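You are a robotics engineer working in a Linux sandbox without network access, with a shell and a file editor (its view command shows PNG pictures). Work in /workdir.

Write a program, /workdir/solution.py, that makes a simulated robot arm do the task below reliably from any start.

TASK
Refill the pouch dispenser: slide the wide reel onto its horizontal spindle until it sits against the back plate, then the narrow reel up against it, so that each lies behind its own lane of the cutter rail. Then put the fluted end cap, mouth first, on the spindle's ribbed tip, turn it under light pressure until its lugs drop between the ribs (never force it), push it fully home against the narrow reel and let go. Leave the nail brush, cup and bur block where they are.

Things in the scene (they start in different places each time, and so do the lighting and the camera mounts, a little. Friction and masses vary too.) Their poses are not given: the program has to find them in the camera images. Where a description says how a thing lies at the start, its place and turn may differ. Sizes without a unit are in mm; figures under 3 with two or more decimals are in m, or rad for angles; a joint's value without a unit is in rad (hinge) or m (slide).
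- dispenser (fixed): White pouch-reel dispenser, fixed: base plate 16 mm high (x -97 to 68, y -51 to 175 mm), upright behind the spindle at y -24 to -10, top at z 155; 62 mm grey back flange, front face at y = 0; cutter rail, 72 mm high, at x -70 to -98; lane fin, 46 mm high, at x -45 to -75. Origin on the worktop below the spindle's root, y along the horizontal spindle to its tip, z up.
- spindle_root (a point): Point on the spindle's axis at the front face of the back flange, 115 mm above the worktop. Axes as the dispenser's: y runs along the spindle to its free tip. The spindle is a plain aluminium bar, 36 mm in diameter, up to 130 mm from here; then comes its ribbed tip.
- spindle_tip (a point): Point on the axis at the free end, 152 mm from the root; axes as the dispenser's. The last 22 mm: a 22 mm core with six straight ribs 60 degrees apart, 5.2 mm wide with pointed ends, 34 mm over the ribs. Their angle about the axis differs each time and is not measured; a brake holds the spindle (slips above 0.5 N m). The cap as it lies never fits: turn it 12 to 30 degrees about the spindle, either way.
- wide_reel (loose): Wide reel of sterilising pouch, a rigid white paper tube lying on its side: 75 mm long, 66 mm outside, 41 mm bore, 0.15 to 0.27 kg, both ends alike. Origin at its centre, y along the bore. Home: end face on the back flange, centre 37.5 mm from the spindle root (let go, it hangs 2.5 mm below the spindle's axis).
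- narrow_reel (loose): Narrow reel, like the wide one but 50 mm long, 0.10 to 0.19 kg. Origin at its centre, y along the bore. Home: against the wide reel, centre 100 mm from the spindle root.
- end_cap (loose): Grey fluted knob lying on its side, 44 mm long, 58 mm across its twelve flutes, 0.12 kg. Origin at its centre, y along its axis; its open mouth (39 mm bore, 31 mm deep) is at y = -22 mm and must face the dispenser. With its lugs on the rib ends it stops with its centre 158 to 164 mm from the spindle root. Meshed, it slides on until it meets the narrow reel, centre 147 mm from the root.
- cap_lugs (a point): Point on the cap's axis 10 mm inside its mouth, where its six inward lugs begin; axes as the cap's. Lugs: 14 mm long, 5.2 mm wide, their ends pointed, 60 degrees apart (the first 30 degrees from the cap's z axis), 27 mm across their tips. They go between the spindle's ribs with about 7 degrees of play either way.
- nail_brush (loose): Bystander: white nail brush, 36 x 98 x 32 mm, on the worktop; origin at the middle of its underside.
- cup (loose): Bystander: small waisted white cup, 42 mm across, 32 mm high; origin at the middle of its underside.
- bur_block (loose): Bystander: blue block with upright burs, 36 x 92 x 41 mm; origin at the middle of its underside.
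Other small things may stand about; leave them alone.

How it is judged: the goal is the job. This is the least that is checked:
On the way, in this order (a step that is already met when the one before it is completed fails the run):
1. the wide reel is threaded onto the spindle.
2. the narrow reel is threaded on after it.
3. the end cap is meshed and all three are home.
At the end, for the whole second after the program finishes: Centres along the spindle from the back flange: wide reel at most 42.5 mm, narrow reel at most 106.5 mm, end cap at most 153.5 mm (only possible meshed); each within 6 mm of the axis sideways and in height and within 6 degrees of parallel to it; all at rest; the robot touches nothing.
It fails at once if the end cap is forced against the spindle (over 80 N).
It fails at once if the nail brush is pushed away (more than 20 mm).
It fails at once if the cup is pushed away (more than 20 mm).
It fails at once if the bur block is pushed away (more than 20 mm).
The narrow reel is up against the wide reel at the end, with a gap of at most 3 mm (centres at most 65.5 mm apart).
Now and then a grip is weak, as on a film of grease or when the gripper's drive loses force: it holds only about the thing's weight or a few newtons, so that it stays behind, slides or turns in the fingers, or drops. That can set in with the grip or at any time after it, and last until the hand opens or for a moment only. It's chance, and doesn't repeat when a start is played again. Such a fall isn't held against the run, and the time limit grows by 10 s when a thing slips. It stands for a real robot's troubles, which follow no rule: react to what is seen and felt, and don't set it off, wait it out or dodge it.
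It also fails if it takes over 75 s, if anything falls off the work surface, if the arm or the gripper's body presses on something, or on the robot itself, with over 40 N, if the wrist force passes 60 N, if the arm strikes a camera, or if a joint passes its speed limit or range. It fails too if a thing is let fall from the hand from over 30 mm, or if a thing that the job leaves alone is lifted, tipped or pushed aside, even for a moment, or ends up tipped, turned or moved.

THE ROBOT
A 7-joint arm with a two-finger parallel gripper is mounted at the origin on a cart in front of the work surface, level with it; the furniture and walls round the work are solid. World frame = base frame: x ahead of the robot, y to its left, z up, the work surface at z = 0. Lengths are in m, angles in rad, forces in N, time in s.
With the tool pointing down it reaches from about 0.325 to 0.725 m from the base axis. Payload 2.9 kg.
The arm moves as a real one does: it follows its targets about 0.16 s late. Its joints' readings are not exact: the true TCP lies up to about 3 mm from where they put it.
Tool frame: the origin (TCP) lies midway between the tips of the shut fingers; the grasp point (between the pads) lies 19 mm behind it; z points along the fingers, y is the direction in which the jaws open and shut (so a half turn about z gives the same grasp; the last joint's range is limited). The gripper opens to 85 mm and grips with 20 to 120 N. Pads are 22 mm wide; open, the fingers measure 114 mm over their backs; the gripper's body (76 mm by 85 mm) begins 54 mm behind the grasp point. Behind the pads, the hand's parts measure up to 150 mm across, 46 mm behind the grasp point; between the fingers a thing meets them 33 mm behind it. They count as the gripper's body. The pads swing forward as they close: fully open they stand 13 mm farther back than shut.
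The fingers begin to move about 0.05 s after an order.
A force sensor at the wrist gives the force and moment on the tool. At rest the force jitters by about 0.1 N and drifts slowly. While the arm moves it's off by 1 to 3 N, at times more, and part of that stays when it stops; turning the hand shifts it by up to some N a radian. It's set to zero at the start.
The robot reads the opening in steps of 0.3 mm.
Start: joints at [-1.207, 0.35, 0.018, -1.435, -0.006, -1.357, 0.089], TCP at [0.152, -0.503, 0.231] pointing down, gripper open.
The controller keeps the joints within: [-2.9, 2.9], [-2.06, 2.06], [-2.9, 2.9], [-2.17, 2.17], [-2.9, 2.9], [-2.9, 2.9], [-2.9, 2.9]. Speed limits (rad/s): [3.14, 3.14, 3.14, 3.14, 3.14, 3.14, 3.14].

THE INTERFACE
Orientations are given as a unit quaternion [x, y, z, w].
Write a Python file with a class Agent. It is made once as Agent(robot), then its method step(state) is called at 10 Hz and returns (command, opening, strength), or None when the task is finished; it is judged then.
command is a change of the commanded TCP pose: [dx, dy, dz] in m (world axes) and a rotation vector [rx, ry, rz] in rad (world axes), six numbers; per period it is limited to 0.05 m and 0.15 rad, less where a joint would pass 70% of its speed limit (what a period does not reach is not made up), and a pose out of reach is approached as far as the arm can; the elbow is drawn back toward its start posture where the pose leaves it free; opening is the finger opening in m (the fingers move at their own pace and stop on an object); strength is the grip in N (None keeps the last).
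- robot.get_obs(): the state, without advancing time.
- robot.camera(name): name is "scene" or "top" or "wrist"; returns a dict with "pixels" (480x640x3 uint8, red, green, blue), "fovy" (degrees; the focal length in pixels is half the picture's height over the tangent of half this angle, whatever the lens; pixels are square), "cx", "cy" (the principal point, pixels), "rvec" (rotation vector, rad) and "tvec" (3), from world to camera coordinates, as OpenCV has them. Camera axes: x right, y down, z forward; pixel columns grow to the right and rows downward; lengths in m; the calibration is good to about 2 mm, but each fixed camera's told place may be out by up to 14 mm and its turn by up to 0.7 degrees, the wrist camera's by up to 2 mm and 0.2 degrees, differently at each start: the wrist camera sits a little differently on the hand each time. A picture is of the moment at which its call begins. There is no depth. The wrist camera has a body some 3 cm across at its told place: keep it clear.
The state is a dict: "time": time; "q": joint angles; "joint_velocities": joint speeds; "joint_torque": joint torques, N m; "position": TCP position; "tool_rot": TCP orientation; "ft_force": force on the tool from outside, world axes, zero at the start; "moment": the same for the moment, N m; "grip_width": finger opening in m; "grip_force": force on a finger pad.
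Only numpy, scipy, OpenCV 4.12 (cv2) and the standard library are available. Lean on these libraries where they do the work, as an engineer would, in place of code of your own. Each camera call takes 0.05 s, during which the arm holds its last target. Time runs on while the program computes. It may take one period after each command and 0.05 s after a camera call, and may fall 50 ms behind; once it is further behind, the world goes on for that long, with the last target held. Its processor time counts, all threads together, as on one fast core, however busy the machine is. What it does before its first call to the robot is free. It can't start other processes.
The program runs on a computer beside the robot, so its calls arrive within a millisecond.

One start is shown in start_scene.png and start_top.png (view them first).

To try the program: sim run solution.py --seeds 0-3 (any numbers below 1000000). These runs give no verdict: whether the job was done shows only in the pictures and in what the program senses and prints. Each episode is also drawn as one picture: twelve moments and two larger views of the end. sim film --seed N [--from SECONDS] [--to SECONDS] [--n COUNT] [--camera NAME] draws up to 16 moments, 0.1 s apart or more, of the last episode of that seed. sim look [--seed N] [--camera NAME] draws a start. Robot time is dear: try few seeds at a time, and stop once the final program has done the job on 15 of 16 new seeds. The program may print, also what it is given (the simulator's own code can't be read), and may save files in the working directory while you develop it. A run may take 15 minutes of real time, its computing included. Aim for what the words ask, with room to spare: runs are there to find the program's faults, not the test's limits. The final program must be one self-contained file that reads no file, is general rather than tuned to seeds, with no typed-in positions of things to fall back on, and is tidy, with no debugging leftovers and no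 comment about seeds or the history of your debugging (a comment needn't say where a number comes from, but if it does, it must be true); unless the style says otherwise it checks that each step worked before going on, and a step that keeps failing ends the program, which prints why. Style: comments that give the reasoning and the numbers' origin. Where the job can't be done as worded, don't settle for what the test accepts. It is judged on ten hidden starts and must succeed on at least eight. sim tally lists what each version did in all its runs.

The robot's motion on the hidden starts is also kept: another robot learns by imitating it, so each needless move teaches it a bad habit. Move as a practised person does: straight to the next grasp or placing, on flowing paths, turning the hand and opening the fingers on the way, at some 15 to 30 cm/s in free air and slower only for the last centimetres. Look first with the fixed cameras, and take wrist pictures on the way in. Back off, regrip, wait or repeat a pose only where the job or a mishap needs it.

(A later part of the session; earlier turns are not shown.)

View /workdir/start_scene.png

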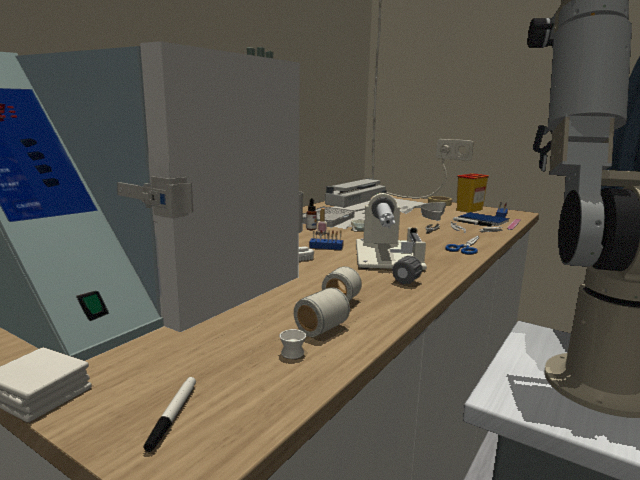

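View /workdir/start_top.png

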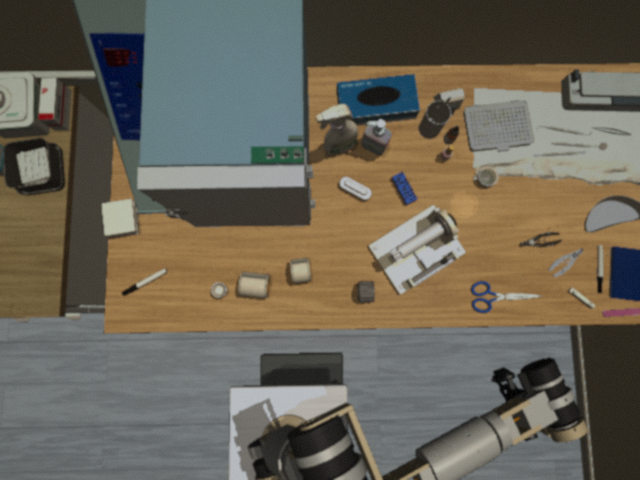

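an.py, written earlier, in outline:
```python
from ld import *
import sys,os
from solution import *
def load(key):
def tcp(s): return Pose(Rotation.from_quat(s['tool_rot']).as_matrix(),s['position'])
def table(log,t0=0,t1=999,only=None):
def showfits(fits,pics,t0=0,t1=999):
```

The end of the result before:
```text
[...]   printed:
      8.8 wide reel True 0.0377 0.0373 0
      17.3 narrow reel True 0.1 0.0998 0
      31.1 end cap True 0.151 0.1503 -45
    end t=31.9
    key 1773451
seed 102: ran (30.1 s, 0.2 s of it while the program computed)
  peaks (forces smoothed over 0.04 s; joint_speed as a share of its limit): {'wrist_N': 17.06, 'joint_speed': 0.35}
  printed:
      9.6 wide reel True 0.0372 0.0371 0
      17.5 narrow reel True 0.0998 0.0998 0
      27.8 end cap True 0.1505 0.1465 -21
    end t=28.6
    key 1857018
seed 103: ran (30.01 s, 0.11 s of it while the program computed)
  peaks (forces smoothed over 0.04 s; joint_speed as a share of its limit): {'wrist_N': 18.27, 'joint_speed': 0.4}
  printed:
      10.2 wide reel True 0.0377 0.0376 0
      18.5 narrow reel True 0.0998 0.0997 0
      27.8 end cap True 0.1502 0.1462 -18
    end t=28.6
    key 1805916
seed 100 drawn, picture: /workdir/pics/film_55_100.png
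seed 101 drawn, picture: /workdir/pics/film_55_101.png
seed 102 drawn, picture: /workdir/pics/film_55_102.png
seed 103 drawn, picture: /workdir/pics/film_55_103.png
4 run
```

```bash
cd /workdir && python -c "
from an import *
log,fits,pics=load(1773451)
table(log,24,32)
"|cut -c1-140
```

View /workdir/pics/film_55_101.png

```text
24.01 load/thread/push       p   -0.0  182.5  115.5 cmd  169.6 off -0.2  0.0 roll   0.0 F   0.4   0.3  -0.0 w 57.6 g 27 cpu 0 
24.11 load/thread/push       p   -0.1  177.6  115.4 cmd  166.3 off -0.2  0.0 roll   0.0 F   0.2   0.0   0.2 w 57.6 g 27 cpu 0 
24.21 load/thread/push       p   -0.1  172.9  115.3 cmd  164.5 off -0.2  0.0 roll   0.0 F  -0.0   0.4   0.1 w 57.6 g 27 cpu 0 
24.31 load/thread/push       p   -0.2  169.2  115.2 cmd  163.3 off -0.2  0.0 roll   0.0 F   0.0  -0.0  -0.1 w 57.6 g 27 cpu 0 
24.41 load/thread/push       p   -0.3  166.5  115.2 cmd  162.1 off -0.2  0.0 roll   0.0 F   0.3  -0.0  -0.2 w 57.6 g 27 cpu 0 
24.51 load/thread/push       p   -0.3  164.8  115.3 cmd  160.9 off -0.2  0.0 roll   0.0 F   0.2   0.1  -0.1 w 57.6 g 27 cpu 0 
24.61 load/thread/push       p   -0.3  163.5  115.3 cmd  159.7 off -0.2  0.0 roll   0.0 F   0.5   0.1   0.0 w 57.6 g 27 cpu 0 
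24.71 load/thread/push       p   -0.5  163.3  115.2 cmd  158.5 off -0.2  0.0 roll   0.0 F   0.8   1.0   0.6 w 57.6 g 27 cpu 0 
24.86 load/thread/mesh       p   -0.2  162.9  115.0 cmd  158.7 off -0.2  0.1 roll  -3.5 F  -1.2   7.4   4.2 w 57.6 g 27 cpu 19 [162.5, 162.9
25.01 load/thread/mesh       p   -0.1  162.8  114.5 cmd  159.5 off -0.4  0.7 roll  -4.4 F  -4.4  11.7  15.6 w 57.6 g 29 cpu 8 [162.2, 162.8]
25.16 load/thread/mesh       p    0.9  162.4  113.9 cmd  160.2 off -0.4  1.0 roll  -6.3 F  -2.1  10.3   6.6 w 57.6 g 28 cpu 9 [161.5, 162.4]
25.31 load/thread/mesh       p    1.4  162.4  114.3 cmd  160.6 off -0.4  1.2 roll  -9.2 F  -1.5   8.9   6.4 w 57.6 g 28 cpu 8 [161.2, 162.4]
25.46 load/thread/mesh       p    1.9  162.4  114.7 cmd  160.9 off -0.4  1.5 roll -12.7 F  -0.6   7.4   7.1 w 57.6 g 28 cpu 9 [161.5, 162.4]
25.61 load/thread/mesh       p    2.0  162.3  115.3 cmd  161.1 off -0.4  1.9 roll -16.2 F  -0.0   6.7   9.0 w 57.6 g 28 cpu 9 [161.5, 162.3]
25.76 load/thread/mesh       p    2.0  162.1  116.0 cmd  161.3 off -0.4  2.3 roll -19.7 F  -0.1   6.6   8.9 w 57.6 g 28 cpu 9 [161.5, 162.1]
25.91 load/thread/mesh       p    1.7  161.9  115.3 cmd  160.2 off -0.4  2.3 roll -20.4 F  -0.8   1.9   1.7 w 57.6 g 27 cpu 8 [161.2, 161.9]
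26.06 load/thread/mesh       p   -1.6  160.6  115.1 cmd  159.4 off -0.3  2.3 roll -21.7 F   2.4   2.3   0.5 w 57.6 g 27 cpu 9 [160.0, 160.6]
26.21 load/thread/mesh       p   -0.7  159.8  116.2 cmd  158.0 off -0.3  2.3 roll -21.7 F   0.0   0.4  -0.6 w 57.6 g 27 cpu 9 [160.0, 159.8]
26.36 load/thread/mesh       p   -0.9  159.3  116.7 cmd  156.9 off -0.3  2.3 roll -22.4 F   0.3   1.9  -1.6 w 57.6 g 27 cpu 8 [159.2, 159.3]
26.51 load/thread/mesh       p   -0.7  159.3  116.8 cmd  156.2 off -0.4  2.2 roll -24.1 F  -2.0   2.5  -2.4 w 57.6 g 27 cpu 8 [159.2, 159.3]
26.66 load/thread/mesh       p   -0.8  159.2  117.6 cmd  156.1 off -0.4  1.8 roll -27.6 F  -0.6   4.4  -8.9 w 57.6 g 28 cpu 7 [159.2, 159.2]
26.81 load/thread/mesh       p   -1.1  158.9  118.2 cmd  156.5 off -0.4  1.6 roll -31.1 F  -1.1   7.9  -7.3 w 57.3 g 29 cpu 17 [159.2, 158.9
26.96 load/thread/mesh       p   -1.4  158.4  118.7 cmd  156.9 off -0.4  1.5 roll -34.0 F  -1.2   8.9  -2.4 w 57.3 g 30 cpu 11 [159.2, 158.4
27.11 load/thread/mesh       p   -1.5  157.7  119.0 cmd  157.2 off -0.4  1.5 roll -37.5 F   0.2   7.5  -1.9 w 57.3 g 30 cpu 8 [159.0, 157.7]
27.26 load/thread/mesh       p   -1.8  156.9  119.2 cmd  157.1 off -0.4  1.4 roll -41.0 F   1.2   4.3  -2.8 w 57.3 g 30 cpu 8 [158.0, 156.9]
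27.41 load/thread/mesh       p   -2.3  156.0  118.8 cmd  155.9 off -0.3  1.2 roll -41.4 F   1.8   1.8  -5.1 w 57.3 g 30 cpu 9 [156.8, 156.0]
27.56 load/thread/mesh       p   -2.4  155.9  118.2 cmd  155.3 off -0.3  1.1 roll -43.2 F   1.5   2.5  -4.0 w 57.3 g 30 cpu 10 [155.0, 155.9
27.71 load/thread/mesh       p   -1.8  154.6  117.4 cmd  153.9 off -0.3  1.1 roll -43.2 F  -0.0  -0.5  -1.3 w 57.3 g 30 cpu 9 [155.2, 154.6]
27.86 load/thread/mesh       p   -2.0  155.0  116.5 cmd  152.5 off -0.3  1.1 roll -43.2 F   1.0  -0.9   0.5 w 57.3 g 30 cpu 9 [155.2, 155.0]
28.01 load/thread/mesh       p   -1.9  155.0  116.1 cmd  151.1 off -0.3  1.2 roll -43.2 F  -0.0   1.0   2.3 w 57.3 g 30 cpu 8 [155.5, 155.0]
28.16 load/thread/mesh       p   -1.4  153.9  116.2 cmd  150.3 off -0.3  1.2 roll -44.7 F  -0.7   2.3   2.3 w 57.3 g 30 cpu 8 [154.8, 153.9]
28.26 load/thread/push       p   -1.4  152.7  116.3 cmd  147.9 off -0.3  1.3 roll -44.7 F  -1.4   2.2   3.2 w 57.3 g 31 cpu 0 
28.36 load/thread/push       p   -1.6  152.6  116.4 cmd  150.5 off -0.1  1.6 roll -44.7 F  -0.2   5.1   4.4 w 57.3 g 31 cpu 0 
28.46 load/thread/push       p   -1.5  152.6  116.3 cmd  150.8 off -0.1  2.2 roll -44.7 F  -1.7   8.1   6.9 w 57.3 g 31 cpu 0 
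28.56 load/thread/push       p   -1.6  152.4  116.4 cmd  151.1 off -0.4  2.7 roll -44.7 F  -1.6   8.1   3.9 w 57.3 g 31 cpu 0 
28.66 load/thread/push       p   -1.6  152.4  116.5 cmd  151.4 off -1.0  2.9 roll -44.7 F  -1.7   8.3   2.8 w 57.3 g 31 cpu 0 
28.76 load/thread/push       p   -1.6  152.4  116.5 cmd  151.7 off -1.7  2.7 roll -44.7 F  -1.6   7.9   2.1 w 57.3 g 30 cpu 1 
28.86 load/thread/push       p   -1.6  152.4  116.6 cmd  151.9 off -2.2  1.9 roll -44.7 F  -1.5   7.4   0.7 w 57.3 g 30 cpu 0 
28.96 load/thread/push       p   -1.6  152.3  116.6 cmd  152.1 off -2.2  0.9 roll -44.7 F  -1.6   7.5   0.1 w 57.3 g 30 cpu 0 
29.06 load/thread/push       p   -1.6  152.4  116.6 cmd  152.2 off -1.6 -0.2 roll -44.7 F  -1.3   6.5   0.1 w 57.3 g 30 cpu 0 
29.16 load/thread/push       p   -1.6  152.4  116.6 cmd  152.0 off -0.4 -0.8 roll -44.7 F  -1.0   4.5   0.5 w 57.3 g 30 cpu 1 
29.26 load/thread/push       p   -1.6  152.4  116.5 cmd  151.9 off  1.1 -0.5 roll -44.7 F  -1.6   5.2   4.7 w 57.3 g 31 cpu 0 
29.36 load/thread/push       p   -1.6  152.4  116.4 cmd  152.0 off  2.5  0.7 roll -44.7 F  -1.6   6.6   6.2 w 57.3 g 31 cpu 1 
29.46 load/thread/push       p   -1.6  152.4  116.4 cmd  152.2 off  3.2  2.6 roll -44.7 F  -2.1   7.7   7.4 w 57.3 g 31 cpu 0 
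29.56 load/thread/push       p   -1.6  152.3  116.3 cmd  152.5 off  2.9  4.9 roll -44.7 F  -3.7   8.1   8.2 w 57.3 g 31 cpu 0 
29.66 load/thread/push       p   -1.5  152.3  116.4 cmd  152.8 off  1.4  6.7 roll -44.7 F  -3.7   7.8   7.2 w 57.3 g 31 cpu 1 
29.76 load/thread/push       p   -1.5  152.3  116.7 cmd  152.7 off -0.7  7.2 roll -44.7 F  -2.1   5.3  -0.9 w 57.3 g 30 cpu 0 
29.86 load/thread/push       p   -1.6  152.4  116.9 cmd  152.6 off -2.7  6.5 roll -44.7 F  -0.9   5.0  -5.9 w 57.3 g 30 cpu 0 
29.96 load/thread/push       p   -1.5  152.3  117.0 cmd  152.5 off -4.1  4.7 roll -44.7 F  -1.2   5.5  -7.0 w 57.3 g 30 cpu 0 
30.06 load/thread/push       p   -1.6  152.3  117.0 cmd  150.4 off -4.1  4.4 roll -44.7 F  -0.5   3.7  -7.3 w 57.3 g 30 cpu 0 
30.16 load/thread/push       p   -1.6  152.4  117.0 cmd  148.0 off -4.1  4.1 roll -44.7 F   0.3   1.3  -7.5 w 57.3 g 30 cpu 0 
30.26 load/thread/push       p   -1.7  152.5  117.0 cmd  146.8 off -4.1  3.8 roll -44.7 F   1.8  -1.2  -8.5 w 57.3 g 29 cpu 0 
30.36 load/thread/push       p   -1.8  152.3  117.3 cmd  145.6 off -4.0  3.2 roll -44.7 F   4.0   1.0 -15.8 w 57.3 g 30 cpu 0 
30.46 load/thread/push       p   -2.0  152.1  117.7 cmd  144.4 off -3.8  2.6 roll -44.7 F   5.4   3.8 -21.2 w 57.3 g 31 cpu 0 
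30.56 load/thread/push       p   -1.9  152.0  117.8 cmd  144.5 off -4.2 -0.0 roll -44.7 F   4.2   6.9 -19.1 w 57.3 g 31 cpu 0 
30.66 load/thread/push       p   -1.9  152.0  117.6 cmd  144.8 off -3.6 -2.6 roll -44.7 F   3.1   7.5 -16.4 w 57.3 g 32 cpu 0 
30.76 load/thread/push       p   -1.9  151.8  117.3 cmd  145.5 off -2.1 -4.4 roll -44.7 F   0.8  10.8  -7.2 w 57.3 g 33 cpu 0 
30.86 load/thread/push       p   -1.8  151.5  116.9 cmd  146.1 off -0.1 -4.9 roll -44.7 F  -0.7   9.9  -0.7 w 57.3 g 33 cpu 0 
30.96 load/thread/push       p   -1.7  151.2  116.7 cmd  146.9 off  1.8 -4.2 roll -44.7 F  -3.1  11.8   4.3 w 57.3 g 34 cpu 0 
31.11 load/open_hand/wait    p   11.2  153.5  103.6 cmd  146.9 off  1.8 -4.2 roll -44.7 F  -3.7  14.1   6.2 w 57.3 g 34 cpu 8 
31.21 load/open_hand/wait    p   11.2  147.2  103.2 cmd  146.9 off  1.8 -4.2 roll -44.7 F  -1.1  -4.0   1.8 w 63.3 g 1 cpu 0 
31.31 travel                 p   11.6  147.3  102.8 cmd    0.0 off  1.8 -4.2 roll -44.7 F   0.1   0.7   1.4 w 76.9 g 0 cpu 0 
31.41 travel                 p   12.3  149.2  101.5 cmd    0.0 off  1.8 -4.2 roll -44.7 F   0.5   0.1   0.9 w 84.9 g 0 cpu 0 
31.51 travel                 p   12.4  152.0  100.2 cmd    0.0 off  1.8 -4.2 roll -44.7 F   0.1  -0.6   0.6 w 84.9 g 0 cpu 0 
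31.61 travel                 p   11.0  156.8  104.4 cmd    0.0 off  1.8 -4.2 roll -44.7 F   1.2  -0.4   1.1 w 84.9 g 0 cpu 0 
31.71 travel                 p    4.5  160.4  110.4 cmd    0.0 off  1.8 -4.2 roll -44.7 F   0.2   0.3   1.4 w 84.9 g 0 cpu 0 
31.81 travel                 p   -1.6  163.1  115.3 cmd    0.0 off  1.8 -4.2 roll -44.7 F   0.2   0.1   1.5 w 84.9 g 0 cpu 1 
31.91                        p   -6.7  164.3  118.2 cmd    0.0 off  1.8 -4.2 roll -44.7 F   0.1   0.1   1.2 w 84.9 g 0 cpu 1
```

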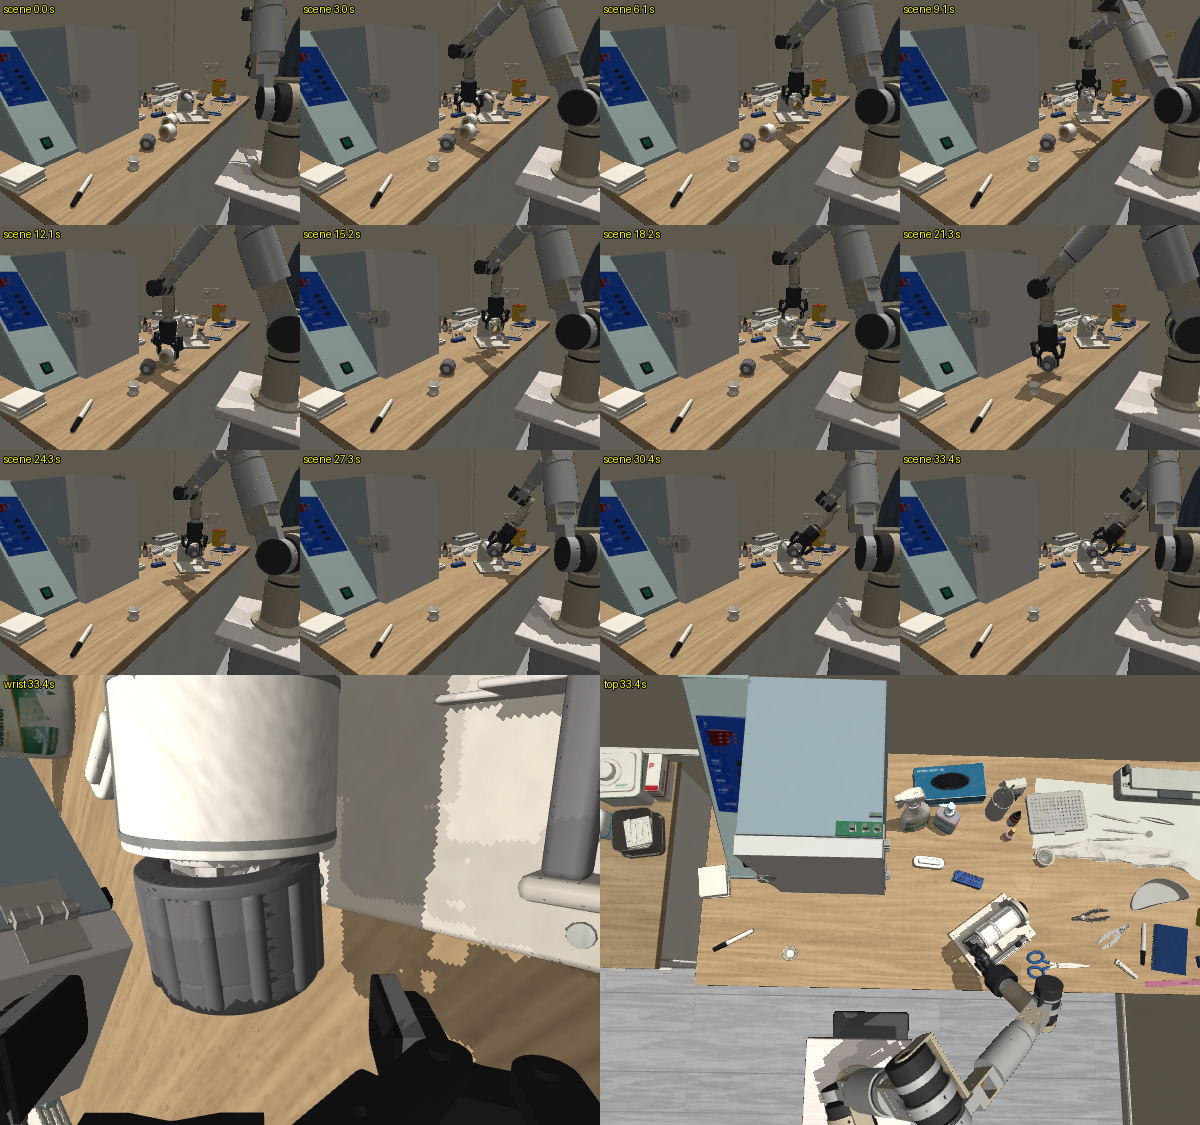

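```bash
cd /workdir && python -c "
from an import *
log,fits,pics=load(1773451)
I=[i for i,p in enumerate(pics) if 'thread' in p['phase'] and p['state']['time']>24]
sheet(pics,fits,[I[0]-1,I[0],I[3],I[9],I[12],I[15],I[18],I[-2],I[-1]],c=3)
for key in (1773451,1771740,1730955):
  log,fits,pics=load(key);m0=None
  for k,l in enumerate(log):
    if len(l['phase'])and ('mesh' in l['phase'] or (m0 is not None and 'push' in l['phase'])):
      s=l['st'];D=Pose(*l['D']);H=tcp(s)
      if m0 is None: m0=log[k-4]['st']['moment'];f0=log[k-4]['st']['ft_force']
      f=s['ft_force']-f0;m=s['moment']-m0
      print('%.2f %.1f roll %.0f'%(s['time'],D.inv()(H(l['held'][1]))[1]*1000,l['roll']/DEG),(H.R.T@f).round(1),(H.R.T@m).round(2))
  print()
"|cut -c1-140
```

View /workdir/pics/a.png

```text
24.86 162.9 roll -4 [-7.4  1.6 -4.4] [-0.36 -1.18  0.1 ]
25.01 162.8 roll -4 [-11.8   4.6 -15.9] [-1.06 -1.77  0.22]
25.16 162.4 roll -6 [-10.4   2.   -6.8] [-0.49 -1.56  0.12]
25.31 162.4 roll -9 [-9.   1.3 -6.7] [-0.28 -1.34  0.1 ]
25.46 162.4 roll -13 [-7.5  0.  -7.4] [-0.28 -1.09  0.08]
25.61 162.3 roll -16 [-6.8 -1.2 -9.2] [-0.26 -0.95  0.11]
25.76 162.1 roll -20 [-6.7 -1.7 -9. ] [-0.33 -0.81  0.1 ]
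25.91 161.9 roll -20 [-1.9  0.5 -2.2] [-0.4  -0.23  0.02]
26.06 160.6 roll -22 [-2.3 -2.2  0. ] [ 0.13 -0.42 -0.07]
26.21 159.8 roll -22 [-0.4  0.4  0.3] [-0.34 -0.07  0.  ]
26.36 159.3 roll -22 [-1.9  0.5  1.3] [-0.35 -0.37  0.03]
26.51 159.3 roll -24 [-2.5  2.9  1.1] [-0.9  -0.47  0.07]
26.66 159.2 roll -28 [-4.4  4.1  7.6] [-1.01 -0.88  0.1 ]
26.81 158.9 roll -31 [-7.9  4.3  5.8] [-0.94 -1.47  0.17]
26.96 158.4 roll -34 [-9.   2.3  1.2] [-0.73 -1.59  0.16]
27.11 157.7 roll -37 [-7.5  1.   1.3] [-0.67 -1.27  0.14]
27.26 156.9 roll -41 [-4.3  0.7  2.6] [-0.75 -0.64  0.02]
27.41 156.0 roll -41 [-1.8  1.8  4.7] [-0.91 -0.46  0.  ]
27.56 155.9 roll -43 [-2.6  1.5  3.7] [-0.85 -0.5   0.01]
27.71 154.6 roll -43 [0.5 0.9 0.6] [-0.74  0.08  0.02]
27.86 155.0 roll -43 [ 0.9 -1.  -0.1] [-0.43  0.05 -0.  ]
28.01 155.0 roll -43 [-1.  -1.5 -2.1] [-0.35 -0.17 -0.02]
28.16 153.9 roll -45 [-2.3 -1.  -2.6] [-0.46 -0.39  0.02]
28.26 152.7 roll -45 [-2.2 -1.1 -3.8] [-0.5  -0.4   0.02]
28.36 152.6 roll -45 [-5.1 -2.8 -3.7] [-0.24 -0.85  0.03]
28.46 152.6 roll -45 [-8.1 -3.5 -6.5] [-0.22 -1.32  0.02]
28.56 152.4 roll -45 [-8.1 -1.5 -4.2] [-0.53 -1.33  0.05]
28.66 152.4 roll -45 [-8.4 -0.7 -3.5] [-0.67 -1.41  0.07]
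28.76 152.4 roll -45 [-7.9 -0.3 -3. ] [-0.75 -1.37  0.04]
28.86 152.4 roll -45 [-7.4  0.6 -1.9] [-0.89 -1.24  0.03]
28.96 152.3 roll -45 [-7.5  1.1 -1.6] [-0.97 -1.28  0.07]
29.06 152.4 roll -45 [-6.5  0.9 -1.3] [-0.95 -1.1   0.06]
29.16 152.4 roll -45 [-4.6  0.5 -1.5] [-0.88 -0.78  0.07]
29.26 152.4 roll -45 [-5.2 -2.1 -4.9] [-0.42 -0.85  0.03]
29.36 152.4 roll -45 [-6.6 -3.2 -5.9] [-0.27 -1.06  0.04]
29.46 152.4 roll -45 [-7.7 -3.7 -7.1] [-0.18 -1.24  0.04]
29.56 152.3 roll -45 [-8.1 -3.  -8.8] [-0.28 -1.27  0.03]
29.66 152.3 roll -45 [-7.8 -2.4 -8.1] [-0.41 -1.21  0.03]
29.76 152.3 roll -45 [-5.3  2.2 -1.3] [-1.19 -0.87  0.05]
29.86 152.4 roll -45 [-5.   5.   3.1] [-1.64 -0.86  0.07]
29.96 152.3 roll -45 [-5.5  5.9  3.7] [-1.83 -0.96  0.09]
30.06 152.3 roll -45 [-3.7  5.6  4.5] [-1.76 -0.71  0.07]
30.16 152.4 roll -45 [-1.2  5.2  5.2] [-1.69 -0.29  0.1 ]
30.26 152.5 roll -45 [1.2 4.7 7. ] [-1.63  0.15  0.1 ]
30.36 152.3 roll -45 [-1.   8.3 13.7] [-2.26 -0.29  0.11]
30.46 152.1 roll -45 [-3.8 11.1 18.5] [-2.86 -0.84  0.1 ]
30.56 152.0 roll -45 [-6.8 10.5 16.2] [-2.73 -1.37  0.08]
30.66 152.0 roll -45 [-7.4  9.4 13.5] [-2.59 -1.43  0.07]
30.76 151.8 roll -45 [-10.7   4.6   5.4] [-1.65 -2.    0.01]
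30.86 151.5 roll -45 [-9.9  1.  -0.3] [-1.02 -1.75  0.01]
30.96 151.2 roll -45 [-11.9  -0.8  -5.5] [-0.72 -2.01  0.06]

25.46 161.0 roll -4 [-5.9  0.9 -3.5] [-0.16 -0.93  0.06]
25.61 161.1 roll -7 [ -8.3   3.1 -12.3] [-0.87 -1.17  0.14]
25.76 161.0 roll -8 [-11.5   1.3 -15. ] [-0.81 -1.68  0.11]
25.91 160.9 roll -8 [-12.5   0.  -11.3] [-0.61 -1.88  0.06]
26.06 160.9 roll -11 [-9.1  0.2 -8.3] [-0.67 -1.47  0.04]
26.21 161.1 roll -14 [-7.8  2.1 -7.1] [-1.09 -1.21  0.08]
26.36 161.3 roll -18 [-7.3 -0.2 -7. ] [-0.6  -1.08  0.01]
26.51 161.5 roll -21 [-8.  -0.6 -7.1] [-0.57 -1.19  0.01]
26.66 161.5 roll -24 [-8.8 -1.5 -6.4] [-0.47 -1.39  0.  ]
26.81 161.8 roll -27 [-5.3  1.3  3.6] [-0.82 -0.95  0.  ]
26.96 161.8 roll -31 [-6.   0.2  0.2] [-0.36 -0.99  0.05]
27.11 161.6 roll -34 [-4.5  0.4 -1.2] [-0.37 -0.86  0.02]
27.26 161.5 roll -38 [-3.9  0.3  0.3] [-0.65 -0.71  0.05]
27.41 161.4 roll -39 [-2.  -0.1  1.7] [-0.46 -0.3   0.02]
27.56 160.6 roll -39 [-1.6  0.3  0.2] [-0.54 -0.27  0.03]
27.71 160.3 roll -41 [-2.1 -0.  -0.1] [-0.53 -0.31  0.  ]
27.86 159.5 roll -41 [-0.1 -0.2 -0.1] [-0.53  0.03 -0.  ]
28.01 160.0 roll -41 [-0.4  0.1 -0.1] [-0.58 -0.    0.  ]
28.16 158.5 roll -42 [-2.3  0.8  0.3] [-0.7  -0.33  0.03]
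28.31 158.0 roll -46 [-3.7  2.6 -0.6] [-0.99 -0.56  0.07]
28.46 157.6 roll -49 [-5.2  1.7 -1.2] [-0.86 -0.8   0.05]
28.61 156.9 roll -53 [-4.3  1.  -1.7] [-0.75 -0.67  0.03]
28.71 153.6 roll -53 [ 2.1  3.1 -0.1] [-1.11  0.3   0.02]
28.81 153.9 roll -53 [-0.7  0.5 -0.5] [-0.73 -0.05  0.  ]
28.91 152.6 roll -53 [-0.6  0.5 -0.3] [-0.75 -0.06 -0.  ]
29.01 150.5 roll -53 [-0.8  0.6 -0.1] [-0.83 -0.09 -0.  ]
29.11 149.9 roll -53 [-5.1  1.4 -1.8] [-0.95 -0.78  0.09]
29.21 149.8 roll -53 [-7.3  3.1 -2.4] [-1.29 -1.13  0.13]
29.31 146.5 roll -53 [3.4 5.4 0.5] [-1.62  0.58  0.07]
29.41 145.4 roll -53 [-5.5  4.  -3.5] [-1.4  -0.91  0.01]
29.51 145.3 roll -53 [-6.7  4.3 -3.4] [-1.52 -1.08 -0.  ]
29.61 145.3 roll -53 [-9.1  3.6 -4.2] [-1.47 -1.47 -0.02]

23.90 163.2 roll -4 [-5.3  2.4 -0.9] [-0.49 -0.9   0.09]
24.05 162.8 roll -6 [-8.9  2.4 -4.7] [-0.64 -1.33  0.13]
24.20 162.2 roll -9 [-9.2  2.9 -6.4] [-0.69 -1.27  0.14]
24.35 162.1 roll -13 [-7.8  1.6 -6.3] [-0.62 -1.13  0.05]
24.50 162.0 roll -16 [-6.9  0.5 -7.4] [-0.38 -0.97  0.03]
24.65 161.6 roll -20 [-4.7  1.5 -5. ] [-0.37 -0.61  0.02]
24.80 161.0 roll -23 [-3.2 -0.1 -2.6] [-0.25 -0.49 -0.01]
24.95 160.7 roll -24 [-2.1 -0.6 -2.5] [-0.34 -0.29  0.01]
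25.10 159.6 roll -25 [-2.  -0.6 -0.8] [-0.27 -0.35 -0.03]
25.25 159.0 roll -25 [-0.5 -0.5  0.1] [-0.34 -0.09  0.  ]
25.40 157.3 roll -25 [-0.  -0.6  0.1] [-0.26 -0.05 -0.  ]
25.55 156.7 roll -25 [ 0.  -0.8  0. ] [-0.28 -0.01  0.01]
25.70 156.6 roll -25 [-0.1 -0.9  0.3] [-0.3  -0.04  0.01]
25.85 155.0 roll -25 [-0.3  0.2  1.8] [-0.39 -0.07  0.01]
26.00 153.4 roll -25 [-0.5 -0.1  1.1] [-0.43 -0.09  0.02]
26.10 152.1 roll -25 [ 0.1 -0.1 -0. ] [-0.42 -0.04  0.01]
26.20 150.9 roll -25 [-0.1  0.2 -0. ] [-0.43 -0.03  0.02]
26.30 149.1 roll -25 [ 0.3 -0.3 -0.2] [-0.36  0.    0.01]
26.40 147.7 roll -25 [ 0.1 -0.6  0.2] [-0.35 -0.01  0.02]
26.50 147.0 roll -25 [-1.2 -0.6 -0.6] [-0.32 -0.29  0.03]
26.60 146.8 roll -25 [-4.2 -0.4 -2.8] [-0.35 -0.77  0.06]
26.70 146.7 roll -25 [-7.6  0.1 -6. ] [-0.46 -1.33  0.09]
26.80 146.6 roll -25 [-10.3   0.7  -8.4] [-0.56 -1.78  0.11]
```

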